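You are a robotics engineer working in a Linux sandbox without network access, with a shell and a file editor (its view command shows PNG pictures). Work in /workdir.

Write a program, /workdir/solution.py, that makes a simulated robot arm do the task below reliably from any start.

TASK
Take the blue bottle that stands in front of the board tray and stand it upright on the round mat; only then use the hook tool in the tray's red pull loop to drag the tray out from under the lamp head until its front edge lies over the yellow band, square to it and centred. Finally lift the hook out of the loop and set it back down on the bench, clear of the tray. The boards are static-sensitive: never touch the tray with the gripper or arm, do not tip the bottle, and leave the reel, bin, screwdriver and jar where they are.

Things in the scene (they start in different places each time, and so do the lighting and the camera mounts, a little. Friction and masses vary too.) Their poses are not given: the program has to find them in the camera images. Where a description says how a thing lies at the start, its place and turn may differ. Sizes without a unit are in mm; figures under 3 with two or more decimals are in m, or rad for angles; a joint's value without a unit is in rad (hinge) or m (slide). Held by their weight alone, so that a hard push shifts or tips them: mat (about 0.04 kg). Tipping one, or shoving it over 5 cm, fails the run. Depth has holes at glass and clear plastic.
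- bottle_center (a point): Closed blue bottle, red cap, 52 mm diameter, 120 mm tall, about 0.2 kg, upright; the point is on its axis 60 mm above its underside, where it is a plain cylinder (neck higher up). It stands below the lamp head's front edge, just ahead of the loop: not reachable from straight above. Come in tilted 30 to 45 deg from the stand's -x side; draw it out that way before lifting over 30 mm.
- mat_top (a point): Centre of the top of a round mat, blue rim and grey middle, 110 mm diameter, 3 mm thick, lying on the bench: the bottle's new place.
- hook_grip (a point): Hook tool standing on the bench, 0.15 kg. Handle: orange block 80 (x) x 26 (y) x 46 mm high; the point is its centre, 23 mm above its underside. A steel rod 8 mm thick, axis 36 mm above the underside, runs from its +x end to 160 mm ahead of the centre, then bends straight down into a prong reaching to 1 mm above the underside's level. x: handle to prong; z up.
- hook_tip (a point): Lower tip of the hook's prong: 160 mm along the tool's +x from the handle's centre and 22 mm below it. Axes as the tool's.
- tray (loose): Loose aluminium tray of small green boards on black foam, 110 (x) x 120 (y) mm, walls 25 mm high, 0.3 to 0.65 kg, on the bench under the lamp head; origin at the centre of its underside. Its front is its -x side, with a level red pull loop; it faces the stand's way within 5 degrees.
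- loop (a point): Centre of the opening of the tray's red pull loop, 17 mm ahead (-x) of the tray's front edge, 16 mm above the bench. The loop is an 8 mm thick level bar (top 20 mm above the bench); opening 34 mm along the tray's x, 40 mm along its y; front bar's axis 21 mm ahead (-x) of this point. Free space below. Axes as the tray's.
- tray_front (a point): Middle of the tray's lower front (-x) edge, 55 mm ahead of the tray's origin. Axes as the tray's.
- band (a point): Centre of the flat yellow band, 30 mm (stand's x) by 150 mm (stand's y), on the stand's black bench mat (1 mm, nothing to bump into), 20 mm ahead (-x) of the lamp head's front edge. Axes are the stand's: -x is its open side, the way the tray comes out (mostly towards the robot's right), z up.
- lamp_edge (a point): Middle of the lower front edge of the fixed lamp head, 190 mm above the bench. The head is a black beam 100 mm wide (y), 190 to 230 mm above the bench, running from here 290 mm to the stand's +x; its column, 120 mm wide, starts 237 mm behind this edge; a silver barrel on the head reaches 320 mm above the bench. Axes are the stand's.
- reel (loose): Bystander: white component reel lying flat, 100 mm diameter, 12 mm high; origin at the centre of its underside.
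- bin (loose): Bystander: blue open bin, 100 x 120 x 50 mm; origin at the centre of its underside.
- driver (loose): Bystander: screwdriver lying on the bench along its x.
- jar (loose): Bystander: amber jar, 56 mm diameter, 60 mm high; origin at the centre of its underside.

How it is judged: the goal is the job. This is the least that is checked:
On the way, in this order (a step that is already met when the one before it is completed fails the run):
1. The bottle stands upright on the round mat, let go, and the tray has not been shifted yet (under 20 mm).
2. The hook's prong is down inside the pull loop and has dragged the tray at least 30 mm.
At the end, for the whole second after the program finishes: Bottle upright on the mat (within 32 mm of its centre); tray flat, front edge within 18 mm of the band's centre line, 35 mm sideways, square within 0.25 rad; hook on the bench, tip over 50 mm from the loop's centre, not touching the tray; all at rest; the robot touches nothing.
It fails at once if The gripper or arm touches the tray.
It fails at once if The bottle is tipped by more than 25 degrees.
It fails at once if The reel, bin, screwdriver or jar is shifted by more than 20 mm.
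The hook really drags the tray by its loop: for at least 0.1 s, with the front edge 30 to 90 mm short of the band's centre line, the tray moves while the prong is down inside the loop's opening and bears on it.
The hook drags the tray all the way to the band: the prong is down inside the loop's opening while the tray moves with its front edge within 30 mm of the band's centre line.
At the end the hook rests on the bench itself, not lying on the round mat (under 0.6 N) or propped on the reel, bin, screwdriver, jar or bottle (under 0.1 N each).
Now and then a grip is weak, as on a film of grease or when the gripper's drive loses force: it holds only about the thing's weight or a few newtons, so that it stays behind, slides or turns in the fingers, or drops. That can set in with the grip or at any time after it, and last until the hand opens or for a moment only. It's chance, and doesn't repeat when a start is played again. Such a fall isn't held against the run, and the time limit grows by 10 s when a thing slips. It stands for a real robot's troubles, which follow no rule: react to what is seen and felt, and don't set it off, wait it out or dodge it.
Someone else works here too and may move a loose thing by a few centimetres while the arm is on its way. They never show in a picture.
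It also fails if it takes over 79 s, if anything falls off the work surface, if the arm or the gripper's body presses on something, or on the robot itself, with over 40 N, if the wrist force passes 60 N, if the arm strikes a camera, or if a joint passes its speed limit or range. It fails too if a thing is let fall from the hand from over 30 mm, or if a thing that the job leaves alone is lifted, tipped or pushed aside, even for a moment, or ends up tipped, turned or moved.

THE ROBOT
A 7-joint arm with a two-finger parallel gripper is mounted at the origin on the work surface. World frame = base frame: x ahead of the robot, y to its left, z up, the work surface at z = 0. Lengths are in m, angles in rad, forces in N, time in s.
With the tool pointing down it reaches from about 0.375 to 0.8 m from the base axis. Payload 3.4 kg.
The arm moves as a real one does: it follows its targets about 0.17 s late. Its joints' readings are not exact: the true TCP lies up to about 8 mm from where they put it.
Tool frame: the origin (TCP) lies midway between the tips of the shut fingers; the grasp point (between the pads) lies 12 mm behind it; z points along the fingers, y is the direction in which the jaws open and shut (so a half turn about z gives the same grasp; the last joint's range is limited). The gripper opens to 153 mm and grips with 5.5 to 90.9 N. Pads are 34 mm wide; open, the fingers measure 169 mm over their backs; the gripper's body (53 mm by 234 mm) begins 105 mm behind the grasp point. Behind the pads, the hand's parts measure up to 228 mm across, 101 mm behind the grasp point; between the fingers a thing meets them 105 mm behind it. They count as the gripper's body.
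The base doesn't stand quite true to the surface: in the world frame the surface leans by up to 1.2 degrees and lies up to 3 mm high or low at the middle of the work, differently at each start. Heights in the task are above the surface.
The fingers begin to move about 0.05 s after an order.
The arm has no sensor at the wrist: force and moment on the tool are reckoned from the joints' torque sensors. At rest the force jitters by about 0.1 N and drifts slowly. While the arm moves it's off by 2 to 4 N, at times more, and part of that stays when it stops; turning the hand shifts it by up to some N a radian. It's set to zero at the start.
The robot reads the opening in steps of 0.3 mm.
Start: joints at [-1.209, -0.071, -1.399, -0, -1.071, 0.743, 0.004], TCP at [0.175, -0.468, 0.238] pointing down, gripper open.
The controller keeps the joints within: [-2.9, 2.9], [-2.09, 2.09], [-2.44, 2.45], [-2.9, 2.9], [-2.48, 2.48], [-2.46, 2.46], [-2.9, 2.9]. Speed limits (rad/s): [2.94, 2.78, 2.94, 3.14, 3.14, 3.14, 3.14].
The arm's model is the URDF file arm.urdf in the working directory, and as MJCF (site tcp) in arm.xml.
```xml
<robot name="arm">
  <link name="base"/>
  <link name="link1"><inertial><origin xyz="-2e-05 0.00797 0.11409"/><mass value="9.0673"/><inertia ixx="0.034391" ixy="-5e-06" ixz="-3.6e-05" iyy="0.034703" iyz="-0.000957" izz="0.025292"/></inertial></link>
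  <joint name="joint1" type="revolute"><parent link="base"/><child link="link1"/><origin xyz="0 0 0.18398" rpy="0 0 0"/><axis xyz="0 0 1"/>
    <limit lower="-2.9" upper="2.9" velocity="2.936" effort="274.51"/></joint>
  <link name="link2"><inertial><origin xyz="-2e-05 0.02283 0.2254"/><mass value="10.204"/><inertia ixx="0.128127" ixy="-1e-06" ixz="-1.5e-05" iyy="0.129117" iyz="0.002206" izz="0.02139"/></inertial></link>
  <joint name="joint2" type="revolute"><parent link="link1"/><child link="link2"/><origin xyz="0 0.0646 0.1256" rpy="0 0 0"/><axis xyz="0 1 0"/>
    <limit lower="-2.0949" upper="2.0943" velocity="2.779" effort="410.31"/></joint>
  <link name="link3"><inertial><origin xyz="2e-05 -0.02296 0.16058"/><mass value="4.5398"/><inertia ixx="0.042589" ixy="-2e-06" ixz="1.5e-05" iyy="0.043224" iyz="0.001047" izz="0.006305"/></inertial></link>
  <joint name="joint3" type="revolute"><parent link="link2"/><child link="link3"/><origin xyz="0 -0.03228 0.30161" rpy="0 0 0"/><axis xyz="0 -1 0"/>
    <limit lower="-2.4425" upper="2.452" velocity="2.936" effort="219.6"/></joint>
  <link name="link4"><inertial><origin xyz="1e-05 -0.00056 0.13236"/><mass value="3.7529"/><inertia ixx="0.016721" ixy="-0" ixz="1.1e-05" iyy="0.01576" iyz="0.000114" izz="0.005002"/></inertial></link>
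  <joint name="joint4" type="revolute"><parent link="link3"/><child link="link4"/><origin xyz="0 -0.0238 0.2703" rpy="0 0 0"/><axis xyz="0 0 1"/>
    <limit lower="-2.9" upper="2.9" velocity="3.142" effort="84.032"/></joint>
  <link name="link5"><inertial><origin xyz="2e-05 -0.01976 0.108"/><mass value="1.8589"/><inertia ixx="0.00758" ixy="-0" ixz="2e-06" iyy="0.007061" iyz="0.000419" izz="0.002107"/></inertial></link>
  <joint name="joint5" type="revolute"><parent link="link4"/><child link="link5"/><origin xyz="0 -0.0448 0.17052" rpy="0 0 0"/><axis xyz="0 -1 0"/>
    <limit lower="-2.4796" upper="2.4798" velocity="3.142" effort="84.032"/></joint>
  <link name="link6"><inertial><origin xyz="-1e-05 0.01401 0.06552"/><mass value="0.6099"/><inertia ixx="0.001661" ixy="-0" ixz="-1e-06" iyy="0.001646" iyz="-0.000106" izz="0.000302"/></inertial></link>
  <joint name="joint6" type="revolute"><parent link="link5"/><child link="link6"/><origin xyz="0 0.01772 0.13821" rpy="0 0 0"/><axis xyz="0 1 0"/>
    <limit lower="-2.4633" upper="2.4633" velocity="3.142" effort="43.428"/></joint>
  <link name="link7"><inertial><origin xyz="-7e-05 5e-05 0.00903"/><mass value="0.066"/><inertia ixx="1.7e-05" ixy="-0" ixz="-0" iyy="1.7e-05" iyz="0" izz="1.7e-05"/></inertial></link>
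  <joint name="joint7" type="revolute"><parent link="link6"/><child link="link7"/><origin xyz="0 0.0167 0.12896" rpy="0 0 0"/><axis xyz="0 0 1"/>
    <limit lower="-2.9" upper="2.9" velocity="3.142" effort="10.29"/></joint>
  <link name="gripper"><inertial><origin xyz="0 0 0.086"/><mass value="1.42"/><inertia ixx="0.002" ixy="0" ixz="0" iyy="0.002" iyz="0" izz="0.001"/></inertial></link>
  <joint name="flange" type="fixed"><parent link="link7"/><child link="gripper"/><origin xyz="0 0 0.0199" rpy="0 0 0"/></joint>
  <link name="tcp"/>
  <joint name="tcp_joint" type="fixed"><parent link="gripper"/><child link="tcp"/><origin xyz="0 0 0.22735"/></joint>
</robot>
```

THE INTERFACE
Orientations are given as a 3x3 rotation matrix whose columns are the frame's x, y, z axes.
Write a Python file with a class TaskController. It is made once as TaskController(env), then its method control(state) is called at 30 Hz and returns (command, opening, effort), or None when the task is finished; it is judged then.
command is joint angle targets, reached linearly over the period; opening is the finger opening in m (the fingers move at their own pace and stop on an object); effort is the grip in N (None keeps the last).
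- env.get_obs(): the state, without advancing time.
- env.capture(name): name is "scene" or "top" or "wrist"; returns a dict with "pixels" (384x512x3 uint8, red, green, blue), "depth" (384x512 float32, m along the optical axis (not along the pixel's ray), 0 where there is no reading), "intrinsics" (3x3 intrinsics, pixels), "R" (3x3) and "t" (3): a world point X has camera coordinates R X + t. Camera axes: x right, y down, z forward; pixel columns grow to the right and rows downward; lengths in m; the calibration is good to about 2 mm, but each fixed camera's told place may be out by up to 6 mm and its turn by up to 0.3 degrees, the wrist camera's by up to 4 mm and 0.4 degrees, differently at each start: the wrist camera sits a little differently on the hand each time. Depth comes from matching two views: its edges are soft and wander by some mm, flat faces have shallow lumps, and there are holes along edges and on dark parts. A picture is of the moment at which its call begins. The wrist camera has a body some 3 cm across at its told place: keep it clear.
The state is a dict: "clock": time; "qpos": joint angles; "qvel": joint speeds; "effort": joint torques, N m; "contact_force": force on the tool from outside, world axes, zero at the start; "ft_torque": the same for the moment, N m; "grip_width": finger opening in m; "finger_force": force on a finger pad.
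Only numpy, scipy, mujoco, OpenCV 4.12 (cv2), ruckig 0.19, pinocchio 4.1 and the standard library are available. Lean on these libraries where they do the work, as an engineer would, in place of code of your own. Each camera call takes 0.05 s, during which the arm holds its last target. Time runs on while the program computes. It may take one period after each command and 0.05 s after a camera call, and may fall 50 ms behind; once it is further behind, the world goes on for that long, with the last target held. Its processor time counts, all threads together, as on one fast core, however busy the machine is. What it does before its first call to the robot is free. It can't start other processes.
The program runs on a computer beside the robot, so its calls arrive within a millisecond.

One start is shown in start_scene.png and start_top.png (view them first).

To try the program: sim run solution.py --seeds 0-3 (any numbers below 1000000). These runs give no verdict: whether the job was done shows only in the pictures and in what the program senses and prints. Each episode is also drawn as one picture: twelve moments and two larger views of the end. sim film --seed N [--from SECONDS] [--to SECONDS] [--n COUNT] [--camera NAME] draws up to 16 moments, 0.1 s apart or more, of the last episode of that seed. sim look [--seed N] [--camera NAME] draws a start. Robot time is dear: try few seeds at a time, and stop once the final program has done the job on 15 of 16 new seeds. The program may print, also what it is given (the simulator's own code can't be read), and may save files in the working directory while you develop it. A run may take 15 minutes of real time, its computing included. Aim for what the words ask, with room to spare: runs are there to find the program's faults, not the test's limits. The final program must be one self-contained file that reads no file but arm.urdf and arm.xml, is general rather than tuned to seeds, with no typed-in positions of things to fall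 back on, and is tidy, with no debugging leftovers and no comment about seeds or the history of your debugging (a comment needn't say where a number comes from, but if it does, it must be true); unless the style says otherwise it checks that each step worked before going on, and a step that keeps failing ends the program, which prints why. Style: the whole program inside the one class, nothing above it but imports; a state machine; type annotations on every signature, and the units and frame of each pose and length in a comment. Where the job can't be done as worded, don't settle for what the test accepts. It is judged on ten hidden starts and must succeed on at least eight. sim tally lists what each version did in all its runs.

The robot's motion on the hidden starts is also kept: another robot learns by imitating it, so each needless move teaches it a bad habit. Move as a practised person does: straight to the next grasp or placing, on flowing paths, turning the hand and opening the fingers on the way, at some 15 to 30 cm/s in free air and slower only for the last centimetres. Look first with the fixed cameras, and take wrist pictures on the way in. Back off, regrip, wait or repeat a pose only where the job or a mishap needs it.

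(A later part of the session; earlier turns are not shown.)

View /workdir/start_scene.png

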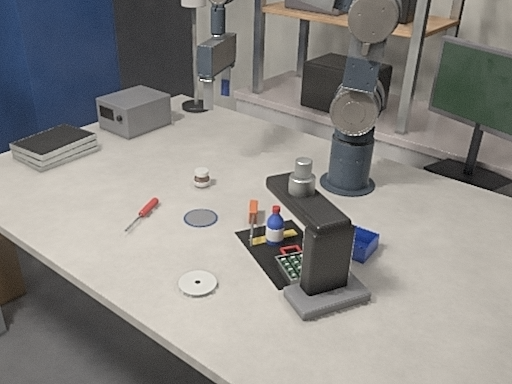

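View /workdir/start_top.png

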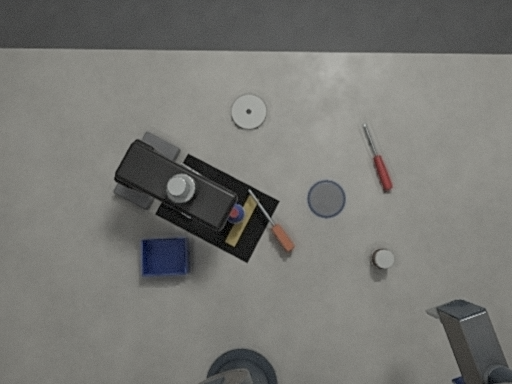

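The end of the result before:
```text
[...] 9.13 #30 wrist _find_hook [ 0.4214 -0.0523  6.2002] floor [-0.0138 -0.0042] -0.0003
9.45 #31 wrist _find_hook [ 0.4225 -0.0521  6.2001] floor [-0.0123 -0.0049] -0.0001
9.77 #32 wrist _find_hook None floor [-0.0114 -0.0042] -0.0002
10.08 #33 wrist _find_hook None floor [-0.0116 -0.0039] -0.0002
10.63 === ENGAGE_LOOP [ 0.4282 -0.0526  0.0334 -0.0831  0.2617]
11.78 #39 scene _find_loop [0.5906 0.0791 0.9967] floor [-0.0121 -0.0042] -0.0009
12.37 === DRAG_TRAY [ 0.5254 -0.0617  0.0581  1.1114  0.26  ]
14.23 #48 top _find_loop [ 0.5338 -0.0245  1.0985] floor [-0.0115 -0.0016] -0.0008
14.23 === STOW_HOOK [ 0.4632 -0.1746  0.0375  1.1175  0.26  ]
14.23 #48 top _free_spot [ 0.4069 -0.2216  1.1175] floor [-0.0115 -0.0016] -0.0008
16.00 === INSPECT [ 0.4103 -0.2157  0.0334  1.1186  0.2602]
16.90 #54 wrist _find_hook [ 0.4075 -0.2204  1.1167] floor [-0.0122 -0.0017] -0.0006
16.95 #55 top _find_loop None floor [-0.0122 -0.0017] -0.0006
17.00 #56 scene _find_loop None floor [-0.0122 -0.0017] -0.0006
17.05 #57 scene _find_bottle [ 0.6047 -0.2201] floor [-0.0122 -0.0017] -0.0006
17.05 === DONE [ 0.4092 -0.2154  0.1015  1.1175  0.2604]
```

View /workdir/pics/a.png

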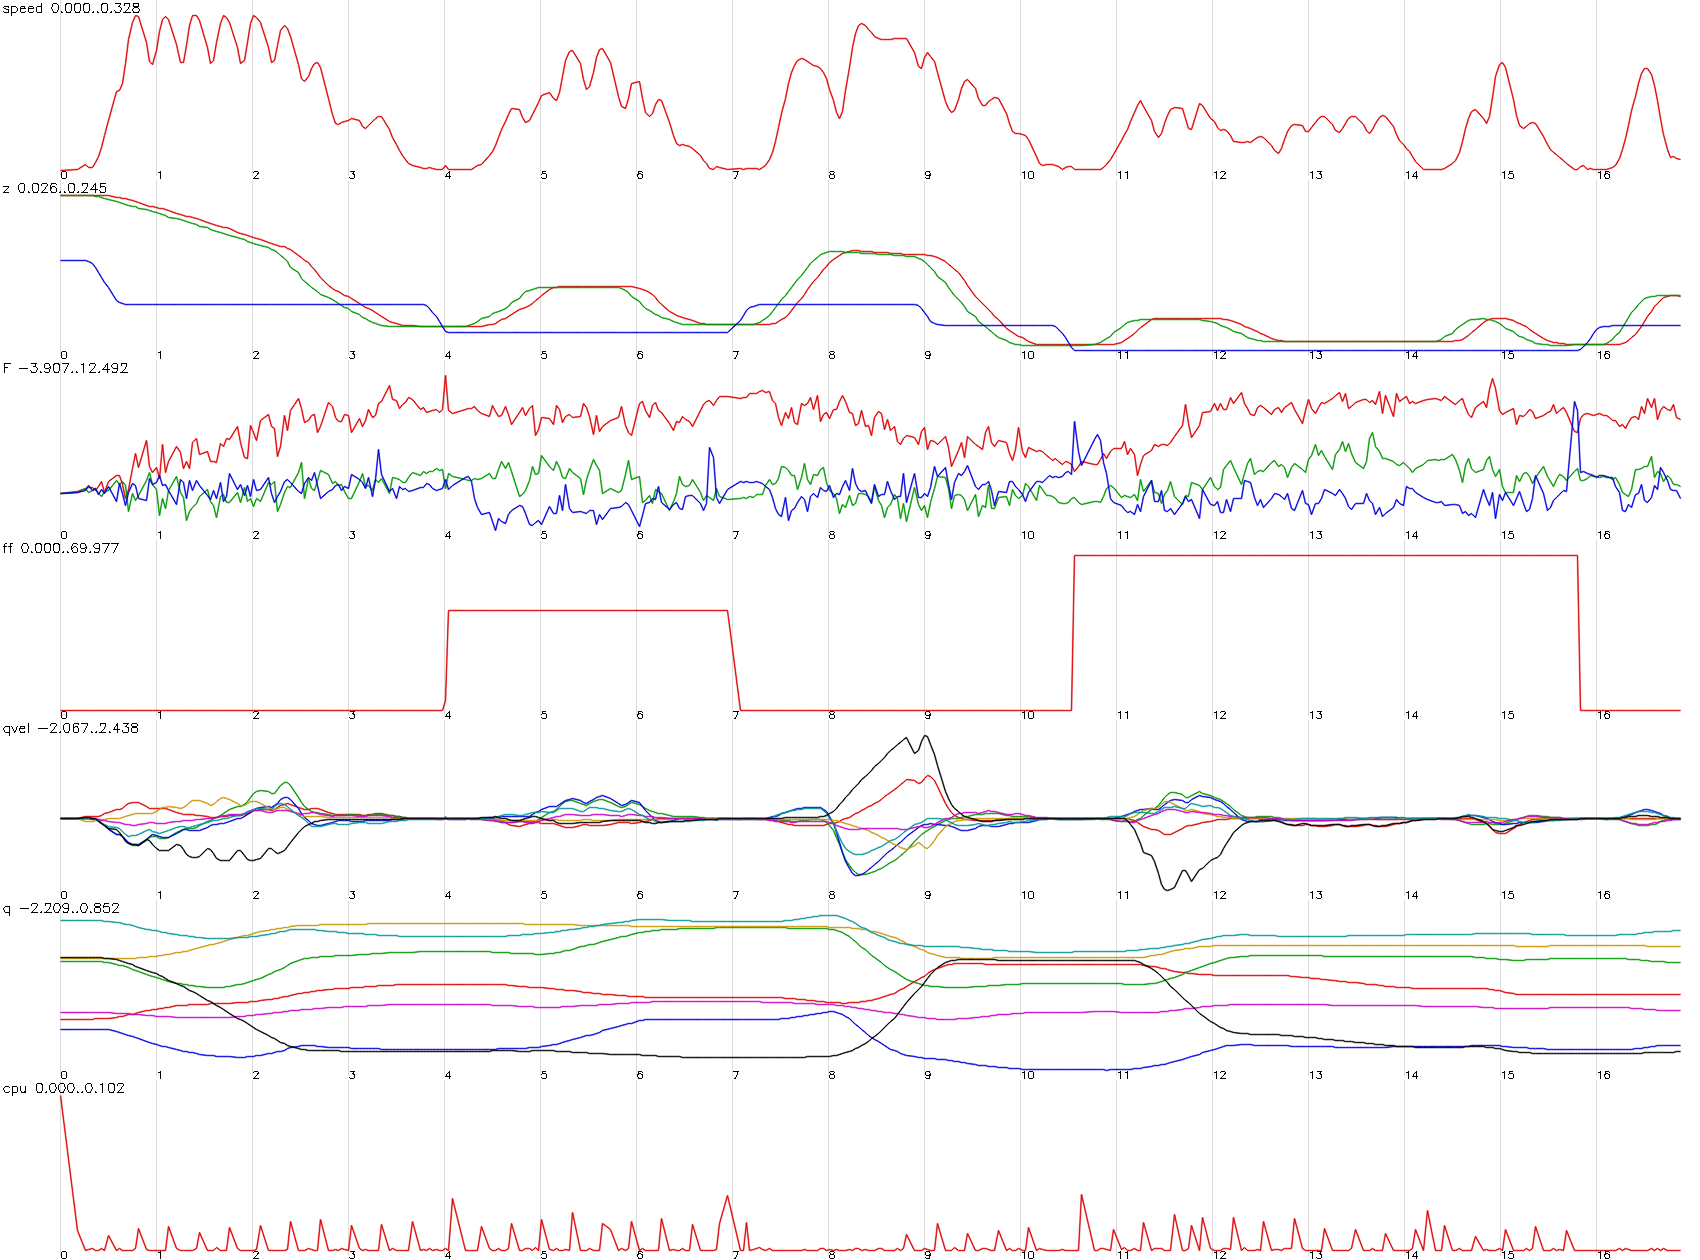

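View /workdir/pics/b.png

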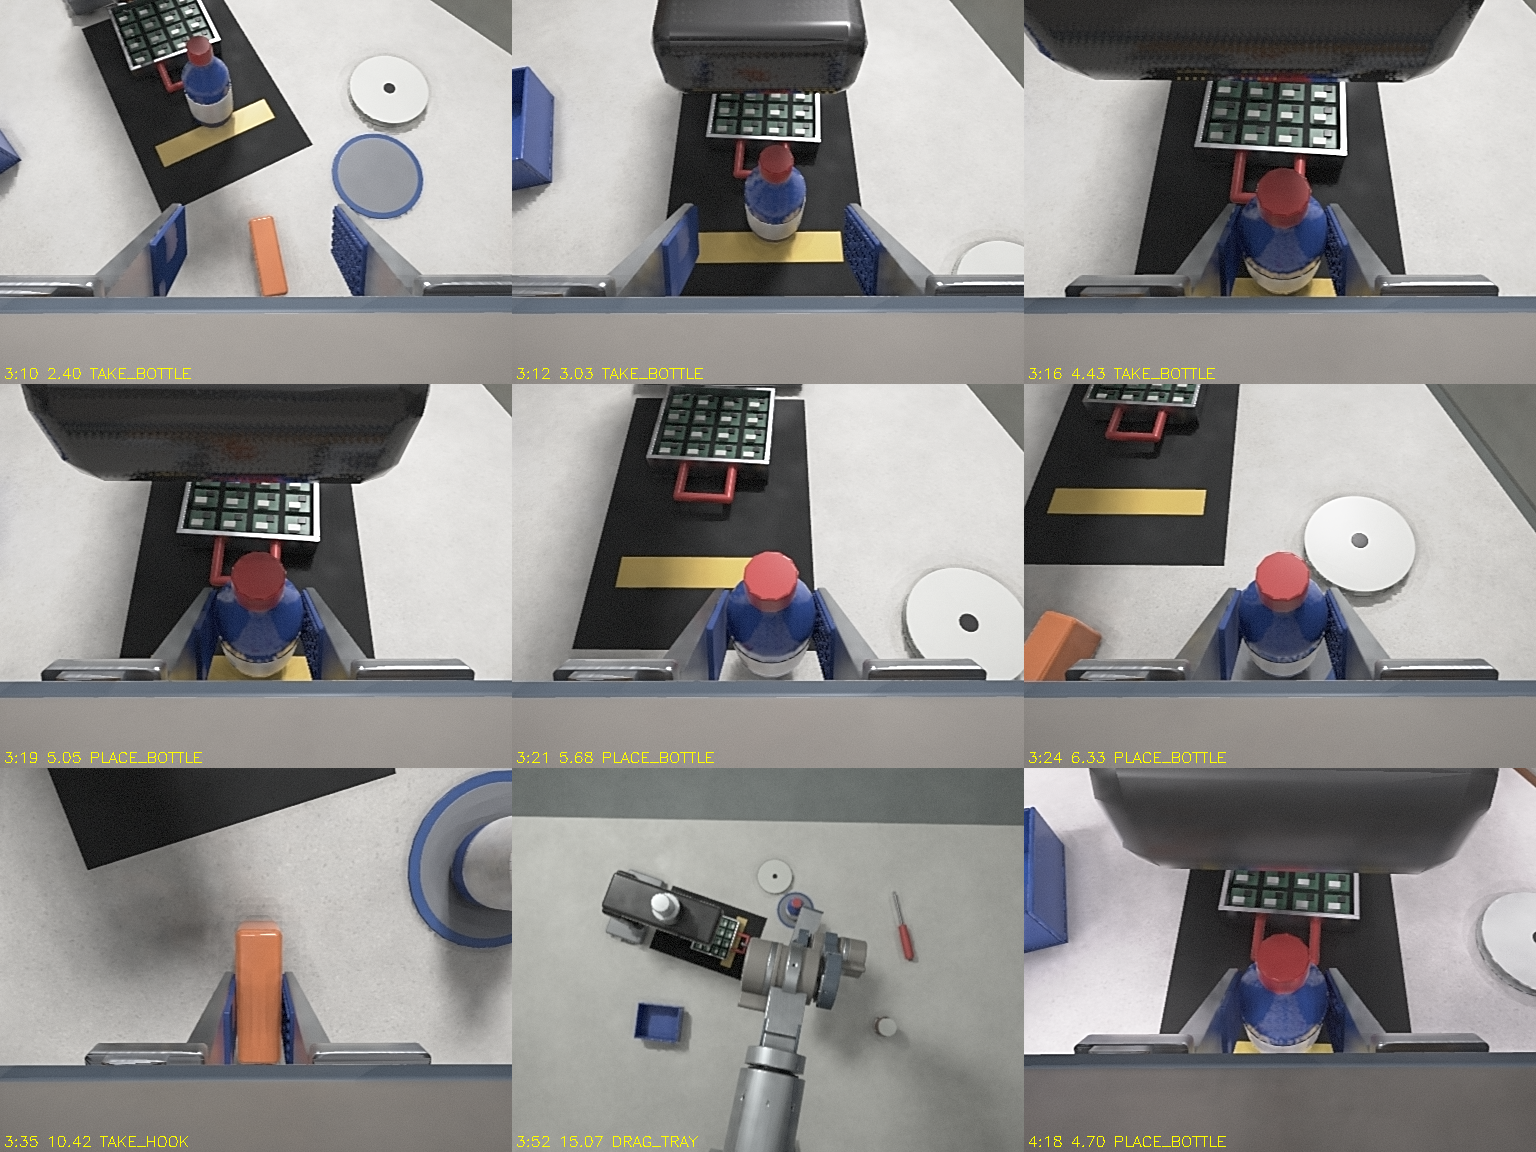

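```bash
cd /workdir; cat >> off.py <<'E'
def shot(r,i): return pickle.load(open(f'data/run{r}/{i}.pkl','rb'))
def bootrun(r):
    S=[shot(r,i) for i in range(3)];d={s[0]:s[2] for s in S};d['state']=S[0][1]
    c=T(Env(d));c.control(d['state']);return c
def view(c,r,i):
    n,o,x,s=shot(r,i);c.obs=o;return c._view(n,x),x
E
cat > v5.py <<'E'
from off import *
import cv2
items=[]
for r,ii in ((3,(29,52,53,60)),(4,(28,48,55,56))):
    c=bootrun(r)
    for i in ii: items.append((c,*view(c,r,i)))
for i in (2,5):
    c=boot(f'data/s{i}.pkl');items.append((c,c._look('scene'),c.env.d['scene']))
cols=[]
for c,v,x in items:
    red=c._mask(v,'red',.003,.03)&(np.linalg.norm(v.xyz[...,:2]-c.band[:2],axis=-1)<.15)
    a,b=np.median(np.argwhere(red),0).astype(int);s=np.s_[a-18:a+18,b-18:b+18]
    p=x['pixels'][s].astype(int);rg=p[...,0]-p[...,1]
    f=lambda z:cv2.applyColorMap(np.clip(z,0,255).astype('u1'),cv2.COLORMAP_TURBO)
    k=red[s]&(v.hsv[s][...,2]>.6*np.percentile(v.hsv[red,2],85))
    cols.append(np.vstack([x['pixels'][s][...,::-1],f(red[s]*100+k*155),f(rg*4),f(v.xyz[s][...,2]*v.valid[s]*8000)]))
    print(c._find_loop(v),c._find_loop(v,True))
cv2.imwrite('pics/a.png',cv2.resize(np.hstack(cols),None,fx=5,fy=5,interpolation=0))
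for r in (3,4):
    c=bootrun(r)
    for i in [0]+list(range(7,27)):
        v,x=view(c,r,i)
        b=c._blobs(c._mask(v,'yellow',-.012,.012),30)
        o=[r,i]
        if b:
            xy=c._on_level(v,np.any(b,0),.001);e=np.linalg.eigh(np.cov(xy.T))[1][:,0]
            o+=[*c._fit_rectangle(xy),round(np.arctan(e[1]/e[0]),3)]
        if v.tool is not None and i>14:
            P=v.tool[c._mask(v,'red',.09,.3)];P=P[np.linalg.norm(P-c._find_cap(v),axis=1)<.010];n=np.linalg.eigh(np.cov(P.T))[1][:,0];o+=['lean',round(np.arctan(n[0]/n[2]),3)]
        print(*o)
for i in range(8):
    c=boot(f'data/s{i}.pkl');print(c.hook,c._find_hook(c._look('scene')))
E
OMP_NUM_THREADS=1 python3 v5.py
```

View /workdir/pics/a.png

```text
[0.612 0.174 1.227] None
[0.584 0.071 1.3  ] None
[0.582 0.069 1.272] None
[0.584 0.07  1.281] None
[0.597 0.079 1.118] None
[ 0.541 -0.026  1.086] [ 0.541 -0.026  1.086]
None None
None None
None None
None None
3 0 [0.589 0.085 2.866] [0.155 0.041] 1.244
3 7
3 8 [0.575 0.093 2.825] [0.151 0.034] 1.26
3 9 [0.575 0.09  2.836] [0.152 0.036] 1.238
3 10 [0.576 0.089 2.838] [0.152 0.035] 1.23
3 11 [0.579 0.088 2.842] [0.15  0.034] 1.258
3 12 [0.585 0.086 2.847] [0.136 0.034] 1.266
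3 13 [0.587 0.085 2.843] [0.131 0.033] 1.267
3 14 [0.589 0.09  2.844] [0.128 0.024] 1.278
3 15 [0.59  0.095 2.844] [0.123 0.014] 1.276 lean 0.683
3 16 [0.592 0.095 2.844] [0.07  0.013] 1.283 lean 0.686
3 17 [0.592 0.094 2.875] [0.07  0.013] 1.285 lean 0.687
3 18 [0.591 0.095 2.908] [0.07  0.015] 1.287 lean 0.68
3 19 [0.591 0.092 2.847] [0.074 0.018] 1.279 lean 0.678
3 20 [0.521 0.107 1.251] [0.031 0.029] -0.892 lean 0.681
3 21 [0.56  0.094 2.846] [0.111 0.033] 1.294 lean 0.677
3 22 [0.587 0.085 2.82 ] [0.156 0.049] 1.274
3 23 [0.579 0.087 2.835] [0.15  0.035] 1.267 lean 0.684
3 24 [0.578 0.086 2.85 ] [0.149 0.035] 1.268 lean 0.675
3 25 [0.578 0.087 2.835] [0.149 0.035] 1.266 lean 0.677
3 26 [0.578 0.087 2.837] [0.149 0.035] 1.268 lean 0.679
4 0 [ 0.55  -0.011  2.645] [0.154 0.036] 1.075
4 7 [ 0.543 -0.01   2.688] [0.149 0.031] 1.18
4 8 [ 0.544 -0.01   2.659] [0.152 0.036] 1.112
4 9 [ 0.546 -0.01   2.661] [0.153 0.036] 1.102
4 10 [ 0.548 -0.011  2.663] [0.152 0.036] 1.096
4 11 [ 0.547 -0.01   2.662] [0.135 0.035] 1.086
4 12 [ 0.55  -0.008  2.689] [0.132 0.03 ] 1.106
4 13 [ 0.554 -0.001  2.689] [0.124 0.015] 1.103
4 14 [0.555 0.004 2.69 ] [0.12  0.006] 1.101
4 15 [0.556 0.003 2.689] [0.068 0.005] 1.098 lean 0.685
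4 16 [0.556 0.003 2.663] [0.068 0.005] 1.096 lean 0.682
4 17 [0.556 0.004 2.689] [0.068 0.005] 1.098 lean 0.692
4 18 [0.554 0.002 2.693] [0.072 0.009] 1.102 lean 0.683
4 19 [ 0.551 -0.014  2.69 ] [0.079 0.021] 1.118 lean 0.685
4 20 [0.503 0.013 2.661] [0.052 0.034] 1.369 lean 0.69
4 21 [ 0.542 -0.008  2.671] [0.139 0.035] 1.117 lean 0.681
4 22 [ 0.554 -0.017  2.651] [0.143 0.051] 1.123
4 23 [ 0.547 -0.011  2.664] [0.152 0.036] 1.105 lean 0.688
4 24 [ 0.547 -0.011  2.66 ] [0.152 0.036] 1.112 lean 0.69
4 25 [ 0.547 -0.011  2.664] [0.152 0.035] 1.113 lean 0.692
4 26 [ 0.554 -0.016  2.641] [0.143 0.051] 1.132
[ 0.488 -0.203  1.99 ] [ 0.487 -0.203  2.096]
[ 0.446 -0.307  1.9  ] None
[ 0.393 -0.259  0.408] None
[ 0.516 -0.07   4.102] [ 0.515 -0.069  4.089]
[ 0.424 -0.049  6.186] None
[ 0.448 -0.13   4.666] [ 0.445 -0.131  4.569]
[ 0.356 -0.309  1.274] [ 0.357 -0.307  1.165]
[ 0.467 -0.162  4.302] [ 0.468 -0.163  4.367]
```

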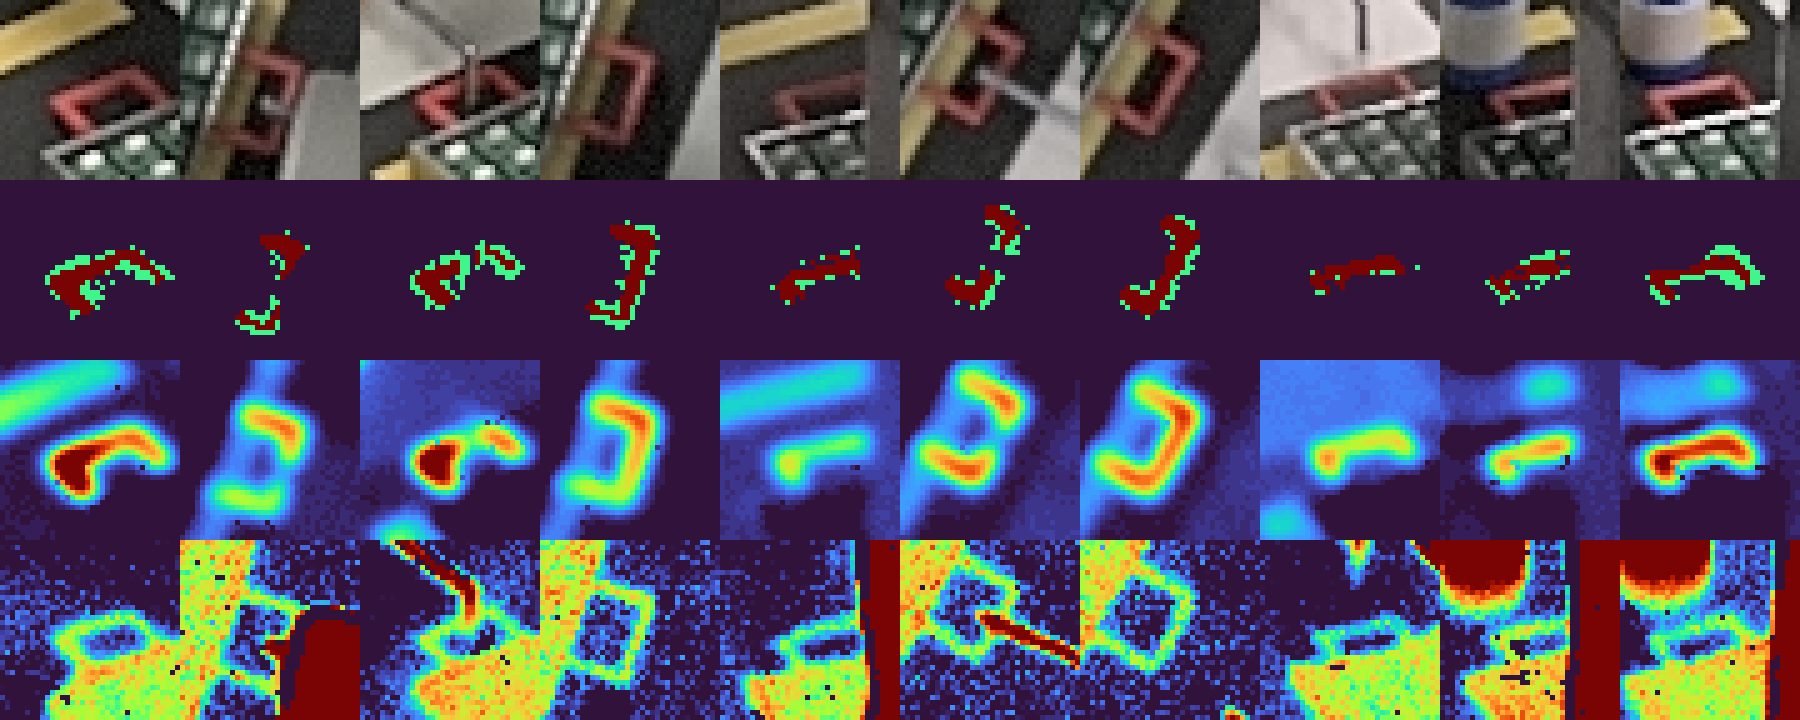

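```bash
cd /workdir; cat > e2.py <<'E'
from ed import *
sub(
('''        PLACE_BOTTLE = auto()
''','''        PLACE_BOTTLE = auto()
        LEAVE_BOTTLE = auto()
'''),
('''                 self.State.RESCUE_BOTTLE: self._rescue_bottle,''','''                 self.State.LEAVE_BOTTLE: self._leave_bottle,
                 self.State.RESCUE_BOTTLE: self._rescue_bottle,'''),
('''    TURN_SPEED = 1.5  # rad/s
    SUBSTEP, SMOOTHING, ARM_LAG, LOOK_EVERY = 1 / 60, 0.4, 0.17, 0.3  # s
''','''    TURN_SPEED, JOINT_SPEED = 1.4, 2.0  # rad/s
    SUBSTEP, SMOOTHING, SETTLING, LOOK_EVERY = 1 / 120, 0.4, 0.5, 0.25  # s
    PERIOD_SUBSTEPS, PICTURE_SUBSTEPS = 4, 6
'''),
('''    COLOURS = {"red": (-10, 4, 65), "orange": (5, 17, 65),
''','''    COLOURS = {"red": (-10, 4, 65), "reddish": (-12, 14, 35), "orange": (5, 17, 65),
'''),
('''        self.cap_at_grasp = self.cap = None  # top of the held bottle, tool frame, m
''','''        self.cap_at_grasp = self.cap = None  # the held bottle: as first seen; as last seen
'''),
('''    # Things, m.
''','''    class Cap(NamedTuple):
        top: np.ndarray  # centre of the held bottle's top, tool frame, m
        tilt: float  # the hand's tilt at which the bottle is upright, rad

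    # Things, m.
'''),
('''        self.tray_home = False
''','''        self.towing = self.tray_home = False  # the prong is down in the loop; the drag is done
'''),
('''        self.owed = 0  # substeps lost to camera calls and not yet made up
''','''        self.extra = 0  # substeps added to the next period to make up for a camera call
'''),
('''        self._halt()
        self.mishaps''','''        self._halt(self._hand())
        self.mishaps'''),
('''                self._halt()
                self._enter(remedy)''','''                self._halt(self.weights @ self.trail)
                self._enter(remedy)'''),
('''        self._halt()
        yield
''','''        self._halt(self._hand())
        yield
'''),
('''            self._track_band(view)
''','''            self._track_band(view)
            if (hook := self._find_hook(view)) is not None:
                self.hook = hook
'''),
('''        yield from self._follow(legs[2 if away''','''        self.next_look = self.obs["clock"] + (away - 0.2) / self.FAST  # once it comes into view
        yield from self._follow(legs[2 if away'''),
('''        self._require(self.cap is not None, "no bottle in the hand", self.State.RESCUE_BOTTLE)
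''','''        self._require(self.cap is not None, "no bottle in the hand", self.State.RESCUE_BOTTLE)
'''),
('''        yield from self._close(2 * self.BOTTLE_RADIUS, self.State.RESCUE_BOTTLE)
''','''        self.opening = 0.0
        yield
        scene = self._look("scene")  # while the fingers close: is all still where it was?
        self._track_mat(scene)
        if (hook := self._find_hook(scene)) is not None and self._apart(hook, self.hook) > 0.015:
            self.hook = hook
        yield from self._close(2 * self.BOTTLE_RADIUS)
'''),
('self._close(2 * self.HANDLE_HALF[1], self.State.RESCUE_HOOK)','self._close(2 * self.HANDLE_HALF[1])'),
('''            if (seen := self._find_hook(self._look("wrist"))) is not None:
                moved, self.hook = self._apart(seen, self.hook), seen
''','''            view = self._look("wrist")
            if (seen := self._find_hook(view)) is not None:
                moved, self.hook = self._apart(seen, self.hook), seen
                self._map_clutter(view)
                self.opening = min(self.opening, self._hook_opening(seen))
'''),
('''        self.force = self.HOOK_FORCE
        yield from self._follow([(start, self.CARRY)], settle=False)
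''','''        self.force = self.HOOK_FORCE
'''),
('''        if not astride:
            yield from self._follow(legs[:1], settle=False)
''','''        if not astride:
            most = start + 0.8 * (self._hook_pose(self.hook, lift) - start)
            yield from self._follow([(start, self.CARRY), (most, self.FAST)], settle=False)
'''),
('''        at_hook = self._apart(hand, self.hook) < 0.04 and hand[2] < 0.1
''','''        at_hook = self._apart(hand, self.hook) < 0.06 and not at_bottle
        if at_hook:  # rise clear of the handle before moving sideways
            start[2] = self._hook_pose(self.hook, 0.045)[2]
            lift = 0.045
'''),
('''        if self.grip is None or not at_hook:
            self.grip = self._choose_grip(start)
''','''        self.grip = self._choose_grip(start)
'''),
('''        astride = at_hook and abs(self._into(self.hook, hand[:2])[1]) < 0.006
''','''        astride = (at_hook and abs(self._into(self.hook, hand[:2])[1]) < 0.006
                   and abs(self._hook_pose(self.hook, 0.0)[3] - hand[3]) < 0.2)
'''),
('''                    self.hook, self.grip = hook, None
                    self._locate_loop()
''','''                    self.hook = hook
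                    self._locate_loop(self._from(hook, (self.PRONG_AHEAD, 0)))
                    self.towing = False
'''),
('''        self.hook = self._held_hook(self._hand(), self.grip)
        if self._holds(2 * self.HANDLE_HALF[1]):
            hand = self._hand()
            if hand[2] > self.grip.up + 0.02:
                self.hook = self._free_spot(margin=0.01)
            down = self._hook_pose(self.hook, 0.0)
            yield from self._follow([(np.r_[down[:2], hand[2], down[3:]], 0.16),
                                     (down, self.GENTLE)], touch=True)
''','''        hand = self.trail[-1]
        self.hook = self._held_hook(hand, self.grip)
        if self._spans(2 * self.HANDLE_HALF[1]):
            if hand[2] - self._hook_pose(self.hook, 0.0)[2] > 0.015:
                self.hook = self._free_spot(margin=0.01)
            down = self._hook_pose(self.hook, 0.0)
            yield from self._follow([(np.r_[down[:2], hand[2], down[3:]], 0.16),
                                     (down, self.GENTLE)], touch=True)
'''),
('''        prong = self._into(self.band, self._prong(self.trail[-1]))  # stand frame
''','''        self.towing = True
        prong = self._into(self.band, self._prong(self.trail[-1]))  # stand frame
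'''),
('''        self._locate_loop()
        self._require(self._prong_in_loop(), "the prong is not in the loop", self.State.ENGAGE_LOOP)
''','''        self._locate_loop(self._prong(self._hand()))
        self.towing = self._prong_in_loop()
        self._require(self.towing, "the prong is not in the loop", self.State.ENGAGE_LOOP)
'''),
('''            self._locate_loop()
        self.tray_home = self._tray_on_band()
        self._require(self.tray_home, "the tray is not on the band", self.state)
''','''            self._locate_loop(self._prong(self._hand()))
        self.tray_home = self._tray_on_band()
        self._require(self.tray_home, "the tray is not on the band", self.state)
        self.towing = False
'''),
('''        self._locate_loop()
        self.tray_home = self._tray_on_band()
        self._require(self.tray_home, "the tray has left''','''        self._require(self._locate_loop(), "the loop is not seen", self.state)
        self.tray_home = self._tray_on_band()
        self._require(self.tray_home, "the tray has left'''),
('''        yield from self._follow([(self._hook_pose(self.hook, 0.07), self.CARRY)])
''','''        clear = self._backed(self._hook_pose(self.hook, 0.0), 0.07)
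        yield from self._follow([(clear, self.CARRY)])
'''),
('''        above = self._hook_pose(self.hook, 0.06)
''','''        above = self._backed(self._hook_pose(self.hook, 0.0), 0.05)
'''),
('''    def _holds(self, width: float) -> bool:
        return abs(self.obs["grip_width"] - width) < 0.006
''','''    def _spans(self, width: float) -> bool:
        return abs(self.obs["grip_width"] - width) < 0.006

    def _holds(self, width: float) -> bool:
        """Whether the fingers press firmly on a thing of that width."""
        return self._spans(width) and self.obs["finger_force"] > 0.3 * self.force

    def _rescue(self) -> State:
        """The state that deals with trouble with the thing being handled."""
        return self.State.RESCUE_BOTTLE if self.grip is None else self.State.RESCUE_HOOK
'''),
('''        cost = np.linalg.norm(moves[free] * (1, 1.3, 0.3), axis=1)
''','''        cost = np.linalg.norm(moves[free] * (1, 1.3, 0.3), axis=1)
        if self.tray_home:  # its last place: best with the prong off the stand's black mat too
            cost += 2 * np.maximum(self._into(self.band, prongs[free])[:, 0] + 0.095, 0)
'''),
('''        self.owed = 3
''','''        self.extra = self.PICTURE_SUBSTEPS // 2
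'''),
('''            xyz[..., 2] -= cv2.transform(xyz, np.array([[plane[0], plane[1], 0, plane[2]]]))
            eye[2] -= plane @ (eye[0], eye[1], 1)
''','''            pivot = point[2] if camera == "wrist" else 0.0  # height that levelling leaves in place
            level = np.array([[1, 0, plane[0], -plane[0] * pivot],
                              [0, 1, plane[1], -plane[1] * pivot],
                              [-plane[0], -plane[1], 1, -plane[2]]])
            xyz, eye = cv2.transform(xyz, level), level @ (*eye, 1)
'''),
('''(0.147, 0.029)) > (0.006 if view.tool is not None else 0.014)''','''(0.150, 0.033)) > (0.006 if view.tool is not None else 0.016)'''),
('''    def _find_mat(self''','''    def _track_mat(self, scene: View) -> None:
        mat = self._find_mat(scene)
        if mat is not None and 0.005 < self._apart(mat, self.mat) < 0.1:
            self.mat = mat

    def _find_mat(self'''),
('''        red = self._mask(view, "red", 0.003, 0.03)
''','''        red = self._mask(view, "reddish", 0.011, 0.026)
'''),
('''        value = view.hsv[red][near, 2]  # red bleeds on to the dark mat, brightness does not
        xy = self._thinned(xy[near][value > 0.6 * np.percentile(value, 85)], 200)
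''','''        xy = self._thinned(xy[near], 200)
'''),
('''max(shares)) < 0.14)''','''max(shares)) < 0.12)'''),
('''            if (loop := self._find_loop(view, whole=True)) is not None:
                self.loop = loop
''','''            self._track_loop(view)
'''),
('''            self.cap = self._find_cap(view)
            held = self.cap is not None and self._holds(2 * self.BOTTLE_RADIUS)
            self._require(held and np.linalg.norm(self.cap - self.cap_at_grasp) < 0.005,
''','''            cap = self._find_cap(view)
            self._require(cap is not None and self._holds(2 * self.BOTTLE_RADIUS)
                          and np.linalg.norm(cap.top - self.cap_at_grasp.top) < 0.004,
'''),
('''        def track_mat() -> None:
            if (mat := self._find_mat(self._look("scene"))) is not None:
                self.mat = mat if 0.005 < self._apart(mat, self.mat) < 0.1 else self.mat

''',''),
('''        yield from self._follow([(self._bottle_pose(self.bottle, 0.018), self.SLOW),
''','''        self.next_look = self.obs["clock"] + 0.38  # when it has just left the bench
        yield from self._follow([(self._bottle_pose(self.bottle, self.BOTTLE_LIFT), 0.08),
'''),
('''        track_mat()
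        yield from''','''        self._track_mat(self._look("scene"))
        yield from'''),
('''        track_mat()
        self._require(self._apart(self.bottle, self.mat) < 0.016,
                      "the bottle is off the mat's middle", self.state)
        self.opening = self.BOTTLE_OPENING
        yield
''','''        self._track_mat(self._look("scene"))
        self._require(self._bottle_on_mat(), "the bottle is off the mat's middle", self.state)
        return self.State.LEAVE_BOTTLE

    def _leave_bottle(self) -> Generator[None, None, State]:
        """Lets go of the bottle, and meanwhile looks at the band, the loop and the hook."""
        self.opening = self.BOTTLE_OPENING
        yield
        wrist = self._look("wrist")
        self._track_band(wrist)
        self._track_loop(wrist)
'''),
('''    def _prong_in_loop(self)''','''    def _bottle_on_mat(self) -> bool:
        return self._apart(self.bottle, self.mat) < 0.016

    def _prong_in_loop(self)'''),
('''    def _track_loop_from_scene(self)''','''    def _track_loop(self, wrist: View) -> None:
        """Averages the wrist camera's sightings of the loop for as long as it stays put."""
        if (seen := self._find_loop(wrist, whole=True)) is not None:
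            same = self.loop is not None and self._apart(seen, self.loop) < 0.005
            self.loop = (self.loop + seen) / 2 if same else seen

    def _track_loop_from_scene(self)'''),
)
func('_rescue_bottle','''
    def _rescue_bottle(self) -> Generator[None, None, State]:
        """Stands a slipping bottle upright on the nearest free spot and finds it for a new grip."""
        def watch() -> None:
            self.cap = self._find_cap(self._look("wrist")) or self.cap

        def standing() -> np.ndarray:
            on_mat = self._apart(spot, self.mat) < self.MAT_RADIUS + self.BOTTLE_RADIUS
            pose = self._pose(spot, self.BOTTLE_HEIGHT + on_mat * self.MAT_HEIGHT, hand[3],
                              np.clip(self.cap.tilt, 0.52, 1.0))
            return np.r_[pose[:3] - self._axes(pose) @ self.cap.top, pose[3:]]

        hand = self.trail[-1]
        self.cap = self._find_cap(self._look("wrist"))
        if self.cap is not None and 0.012 < self.obs["grip_width"] < 2 * self.BOTTLE_RADIUS + 0.006:
            now = self._hand()
            upward = self._axes(np.array([0, 0, 0, 0, self.cap.tilt]))[2]  # its axis, tool frame
            foot = now[:3] + self._axes(now) @ (self.cap.top - self.BOTTLE_HEIGHT * upward)
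            airborne = foot[2] - self.floor @ (foot[0], foot[1], 1) > 0.005
            if airborne:
                way = np.linspace(hand[:2] + foot[:2] - now[:2], self.mat, 60)
                on_rim = np.abs(np.linalg.norm(way - self.mat, axis=1) - 0.065) < 0.022
                blocked = self._height_at(self._heights(self.BOTTLE_RADIUS + 0.005, "hook"), way) > 0
                spot = way[np.argmin(on_rim | blocked)]
                legs = [(np.r_[hand[:2] + spot - way[0], hand[2:]], 0.16), (standing, self.SLOW)]
                yield from self._follow(legs, watch, touch=True)
            elif abs(self.cap.tilt - now[4]) > 0.08:
                spot = foot[:2]
                yield from self._follow([(standing, self.SLOW)], watch, touch=True)
        yield from self._open(self.BOTTLE_OPENING)
        yield from self._pause(0.2)
        for camera in ("wrist", "scene", "top"):
            if (seen := self._find_bottle(self._look(camera), hand[:2], 0.2)) is not None:
                break
        self._require(seen is not None, "no upright bottle is to be seen", self.State.FAILED)
        self.bottle, hand = seen, self.trail[-1]
        if self._apart(hand, self.bottle) < 0.015:
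            return self.State.LEAVE_BOTTLE if self._bottle_on_mat() else self.State.TAKE_BOTTLE
        if abs(self._into(np.r_[hand[:2], hand[3]], self.bottle)[1]) > 0.012:  # not between the jaws
            clear = self._backed(hand, max(0.16 - hand[2], 0) / np.cos(hand[4]))
            above = np.r_[clear[:2] + self.bottle - hand[:2], clear[2:]]
            yield from self._follow([(clear, self.CARRY), (above, self.CARRY)], settle=False)
        return self.State.TAKE_BOTTLE
''')
sub(('''        yield from self._follow(legs[2 if away < 0.015 else 1 if away < 0.1 else 0:], watch)
''','''        astride = away < 0.05 and abs(self._into(np.r_[hand[:2], hand[3]], self.bottle)[1]) < 0.015
        yield from self._follow(legs[2 if astride else 1 if away < 0.1 else 0:], watch)
'''),('''        away = self._apart(self.trail[-1], self.bottle)
''','''        hand = self.trail[-1]
        away = self._apart(hand, self.bottle)
'''))
func('_advance','''
    def _advance(self) -> np.ndarray:
        """Moves one period along the route and returns the joint targets.

        A lead point runs along the legs at their speeds; averaging its trail rounds the corners
        and eases the starts and stops. The move slows down if a joint would turn too fast.
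        """
        substeps, self.extra = self.PERIOD_SUBSTEPS + self.extra, 0
        before = self.joints
        for done in range(1, substeps + 1):
            lead, time = self.trail[-1], self.SUBSTEP
            while self.route and time > 0:
                goal, speed = self.route[0]
                step = (goal() if callable(goal) else goal) - lead
                needed = self._duration(lead, step, speed)
                if needed <= time:
                    self.route.pop(0)
                lead, time = lead + step * time / max(needed, time), time - needed
            self.trail = np.vstack([self.trail[1:], lead])
            self.joints, error = self._solve(self.weights @ self.trail, self.joints, 1)
            self._require(error < 0.05, "the way leads out of the arm's reach", self.State.FAILED)
            after_next = np.abs(self.joints - before).max() * (done + 1) / done  # rad
            if after_next > 1.2 * self.JOINT_SPEED * substeps * self.SUBSTEP:
                break
        return self.joints
''')
func('_duration','''
    def _duration(self, pose: np.ndarray, step: np.ndarray, speed: float) -> np.ndarray:
        """Time that a step from a pose takes, s. The last joint also undoes the arm's swing."""
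        end = pose + step
        swing = np.arctan2(end[..., 1], end[..., 0]) - np.arctan2(pose[..., 1], pose[..., 0])
        return np.max([np.linalg.norm(step[..., :3], axis=-1) / speed,
                       np.linalg.norm(step[..., 3:], axis=-1) / self.TURN_SPEED,
                       np.abs(step[..., 3] - swing) / self.WRIST_SPEED], axis=0)
''')
sub(('TURN_SPEED, JOINT_SPEED = 1.4, 2.0  # rad/s','TURN_SPEED, WRIST_SPEED, JOINT_SPEED = 1.5, 1.5, 2.4  # rad/s'),('1.2 * self.JOINT_SPEED','self.JOINT_SPEED'),
('self._duration(steps, self.CARRY)','self._duration(ways[:, :-1], steps, self.CARRY)'),('self._duration(above - start','self._duration(start, above - start'))
sub(('TURN_SPEED, WRIST_SPEED, JOINT_SPEED = 1.5, 1.5, 2.4','TURN_SPEED, JOINT_SPEED = 1.5, 2.4'),('self.WRIST_SPEED','self.TURN_SPEED'))
func('_halt','''
    def _halt(self, pose: np.ndarray) -> None:
        self.route, self.extra = [], 0
        self.trail = np.tile(pose, (len(self.weights), 1))
''')
sub(('''                self._halt()
                return
''','''                self._halt(self._hand())
                return
'''),('''                raise self.Mishap("the hand ran into something", self.State.FAILED)
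            if watch and self.obs["clock"] >= self.next_look:
                self.next_look = self.obs["clock"] + self.LOOK_EVERY
                watch()
            if self.route:
                end = self.obs["clock"] + self.SMOOTHING + self.ARM_LAG
''','''                self._halt(self._hand())
                raise self.Mishap("the hand ran into something", self._rescue())
            # The targets stand still during a picture: half is made up before it and half after.
            if due:
                self.next_look, due = self.obs["clock"] + self.LOOK_EVERY, False
                watch()
            elif watch and self.obs["clock"] >= self.next_look:
                self.extra, due = self.PICTURE_SUBSTEPS // 2, True
            if self.route:
                end = self.obs["clock"] + self.SETTLING
'''),('''        end = np.inf  # s
''','''        end, due = np.inf, False  # when the arm will have settled, s; a picture comes next
'''))
func('_close','''
    def _close(self, width: float) -> Generator[None, None, None]:
        """Shuts the fingers, and checks that they press firmly on a thing of that width."""
        self.opening = 0.0
        end = self.obs["clock"] + 0.7
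        while not self._holds(width):
            self._require(self.obs["clock"] < end, "the fingers have no firm hold", self._rescue())
            yield
        yield from self._pause(0.05)
''')
func('_find_cap','''
    def _find_cap(self, wrist: View) -> Cap | None:
        """How the bottle sits in the fingers, from the flat top of its cap."""
        points = wrist.tool[self._mask(wrist, "red", 0.09, 0.3)]
        points = points[np.linalg.norm(points, axis=1) < 0.085].astype(float)
        if len(points) < 200:
            return None
        middle = points[np.argsort(np.linalg.norm(points - np.median(points, axis=0), axis=1))]
        middle = middle[:len(points) // 3]
        normal = np.linalg.eigh(np.cov(middle.T))[1][:, 0]
        top = points[np.abs((points - middle.mean(0)) @ normal) < 0.003]
        return self.Cap(top.mean(0), np.arctan(normal[0] / normal[2]))
''')
func('_map_clutter','''
    def _map_clutter(self, view: View) -> None:
        """Updates the bystanders' heights wherever a view from above shows the bench."""
        height = cv2.medianBlur(np.where(view.valid, view.xyz[..., 2], 0).astype(np.float32), 3)
        hiding = height > 0.1
        if view.tool is not None:
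            hiding |= cv2.medianBlur((~view.valid).astype(np.uint8), 5) > 0
        hidden = cv2.dilate(hiding.astype(np.uint8), np.ones((9, 9), np.uint8)) > 0
        seen = view.valid & ~hidden & (height > -0.02)
        self.clutter[tuple(self._cells(view.xyz[seen][:, :2]).T)] = 0
        seen &= height > 0.009
        xy, height = view.xyz[seen][:, :2], height[seen]
        other = ((self._box_distance(self._into(self.hook, xy), self.HANDLE_HALF[:2]) > 0.012)
                 & (self._box_distance(self._into(self.hook, xy) - (0.1, 0), (0.064, 0.004)) > 0.016)
                 & (self._box_distance(self._into(self.band, xy) - (0.1, 0), (0.15, 0.09)) > 0)
                 & (np.linalg.norm(xy - self.mat, axis=1) > self.MAT_RADIUS + 0.005))
        np.maximum.at(self.clutter, tuple(self._cells(xy[other]).T), height[other])
''')
func('_locate_loop','''
    def _locate_loop(self, prong: np.ndarray | None = None) -> bool:
        """Finds the loop with a fixed camera. False if both miss it: a towed loop is then taken
        to have followed the prong (bench x, y) until it is next seen."""
        if (loop := self._find_loop(self._look("top"), whole=True)) is not None:
            self.loop = loop
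            return True
        if self._track_loop_from_scene():
            return True
        if self.towing and prong is not None:
            behind = (self.LOOP_AHEAD - self.ROD_RADIUS) * self._heading(self.band[2])
            self.loop = np.r_[prong + behind, self.band[2]]
        return False
''')
E
python3 e2.py; sed -i "s/None if r is None else np.array(r)/None if r is None else np.hstack(r)/" wrap.txt
cat > v6.py <<'E'
from off import *
import cv2
for r,ii in ((3,(20,21,23,24,25,29,43,52,53,60,61)),(4,(20,21,23,24,28,39,48,55,56))):
    c=bootrun(r)
    for i in ii:
        v,_=view(c,r,i);print(r,i,shot(r,i)[0],c._find_loop(v),c._find_loop(v,True) is not None)
    for i in range(9,15): print('   ',c._find_bottle(view(c,r,i)[0],c.bottle))
for i in range(8):
    c=boot(f'data/s{i}.pkl');l=c._find_loop(c._look('scene'));print(i,l is not None and (c._into(c.band,l[:2]),l[2]-c.band[2]))
ims=[]
for r,ii in ((3,(31,32,33,34)),(4,(30,31,32,33))):
    c=bootrun(r);row=[c.clutter.copy()];c.mat=c._find_mat(view(c,r,22)[0])
    for i in ii:
        v,_=view(c,r,i);h=c._find_hook(v)
        if h is not None: c.hook=h
        t=time.process_time();c._map_clutter(v);print(time.process_time()-t);row.append(c.clutter.copy())
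    ims.append(np.hstack(row))
cv2.imwrite('pics/a.png',cv2.resize(cv2.applyColorMap(np.clip(np.vstack(ims)*4000,0,255).astype('u1'),cv2.COLORMAP_TURBO),None,fx=1.5,fy=1.5,interpolation=0))
E
OMP_NUM_THREADS=1 python3 v6.py
```

View /workdir/pics/a.png

```text
3 20 wrist [0.605 0.176 1.184] True
3 21 wrist [0.604 0.176 1.225] True
3 23 wrist [0.605 0.174 1.216] True
3 24 wrist [0.605 0.174 1.186] True
3 25 wrist [0.606 0.174 1.161] True
3 29 scene [0.612 0.173 1.067] True
3 43 scene [0.613 0.174 1.188] True
3 52 top None False
3 53 scene [0.582 0.068 1.263] True
3 60 top [0.582 0.07  1.281] True
3 61 scene [0.581 0.069 1.254] True
    [0.595 0.115]
    [0.595 0.114]
    [0.597 0.114]
    [0.597 0.114]
    [0.598 0.113]
    [0.598 0.113]
4 20 wrist [0.595 0.079 1.024] True
4 21 wrist [0.594 0.077 1.042] True
4 23 wrist [0.594 0.077 1.055] True
4 24 wrist [0.593 0.076 1.028] True
4 28 scene None False
4 39 scene [0.596 0.079 1.12 ] False
4 48 top [ 0.541 -0.026  1.075] True
4 55 top [ 0.54  -0.027  1.073] True
4 56 scene None False
    [0.561 0.018]
    [0.562 0.018]
    [0.563 0.018]
    [0.563 0.018]
    [0.563 0.018]
    [0.563 0.018]
0 (array([0.105, 0.005]), np.float64(-0.07423195524938375))
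1 (array([0.095, 0.002]), np.float64(-0.0009727299720614369))
2 (array([0.099, 0.008]), np.float64(-0.024920854488552413))
3 (array([0.09 , 0.003]), np.float64(-0.11685233074059642))
4 (array([0.099, 0.002]), np.float64(0.07857835681837444))
5 (array([0.086, 0.007]), np.float64(0.10162200511187636))
6 (array([0.106, 0.004]), np.float64(-0.14179435215798053))
7 (array([0.098, 0.007]), np.float64(0.02616695290355131))
0.011266999999999916
0.011419880000000049
0.009387930000000155
0.00936998999999994
0.009848529999999966
0.009138519999999817
0.010002550000000054
0.008002049999999983
```

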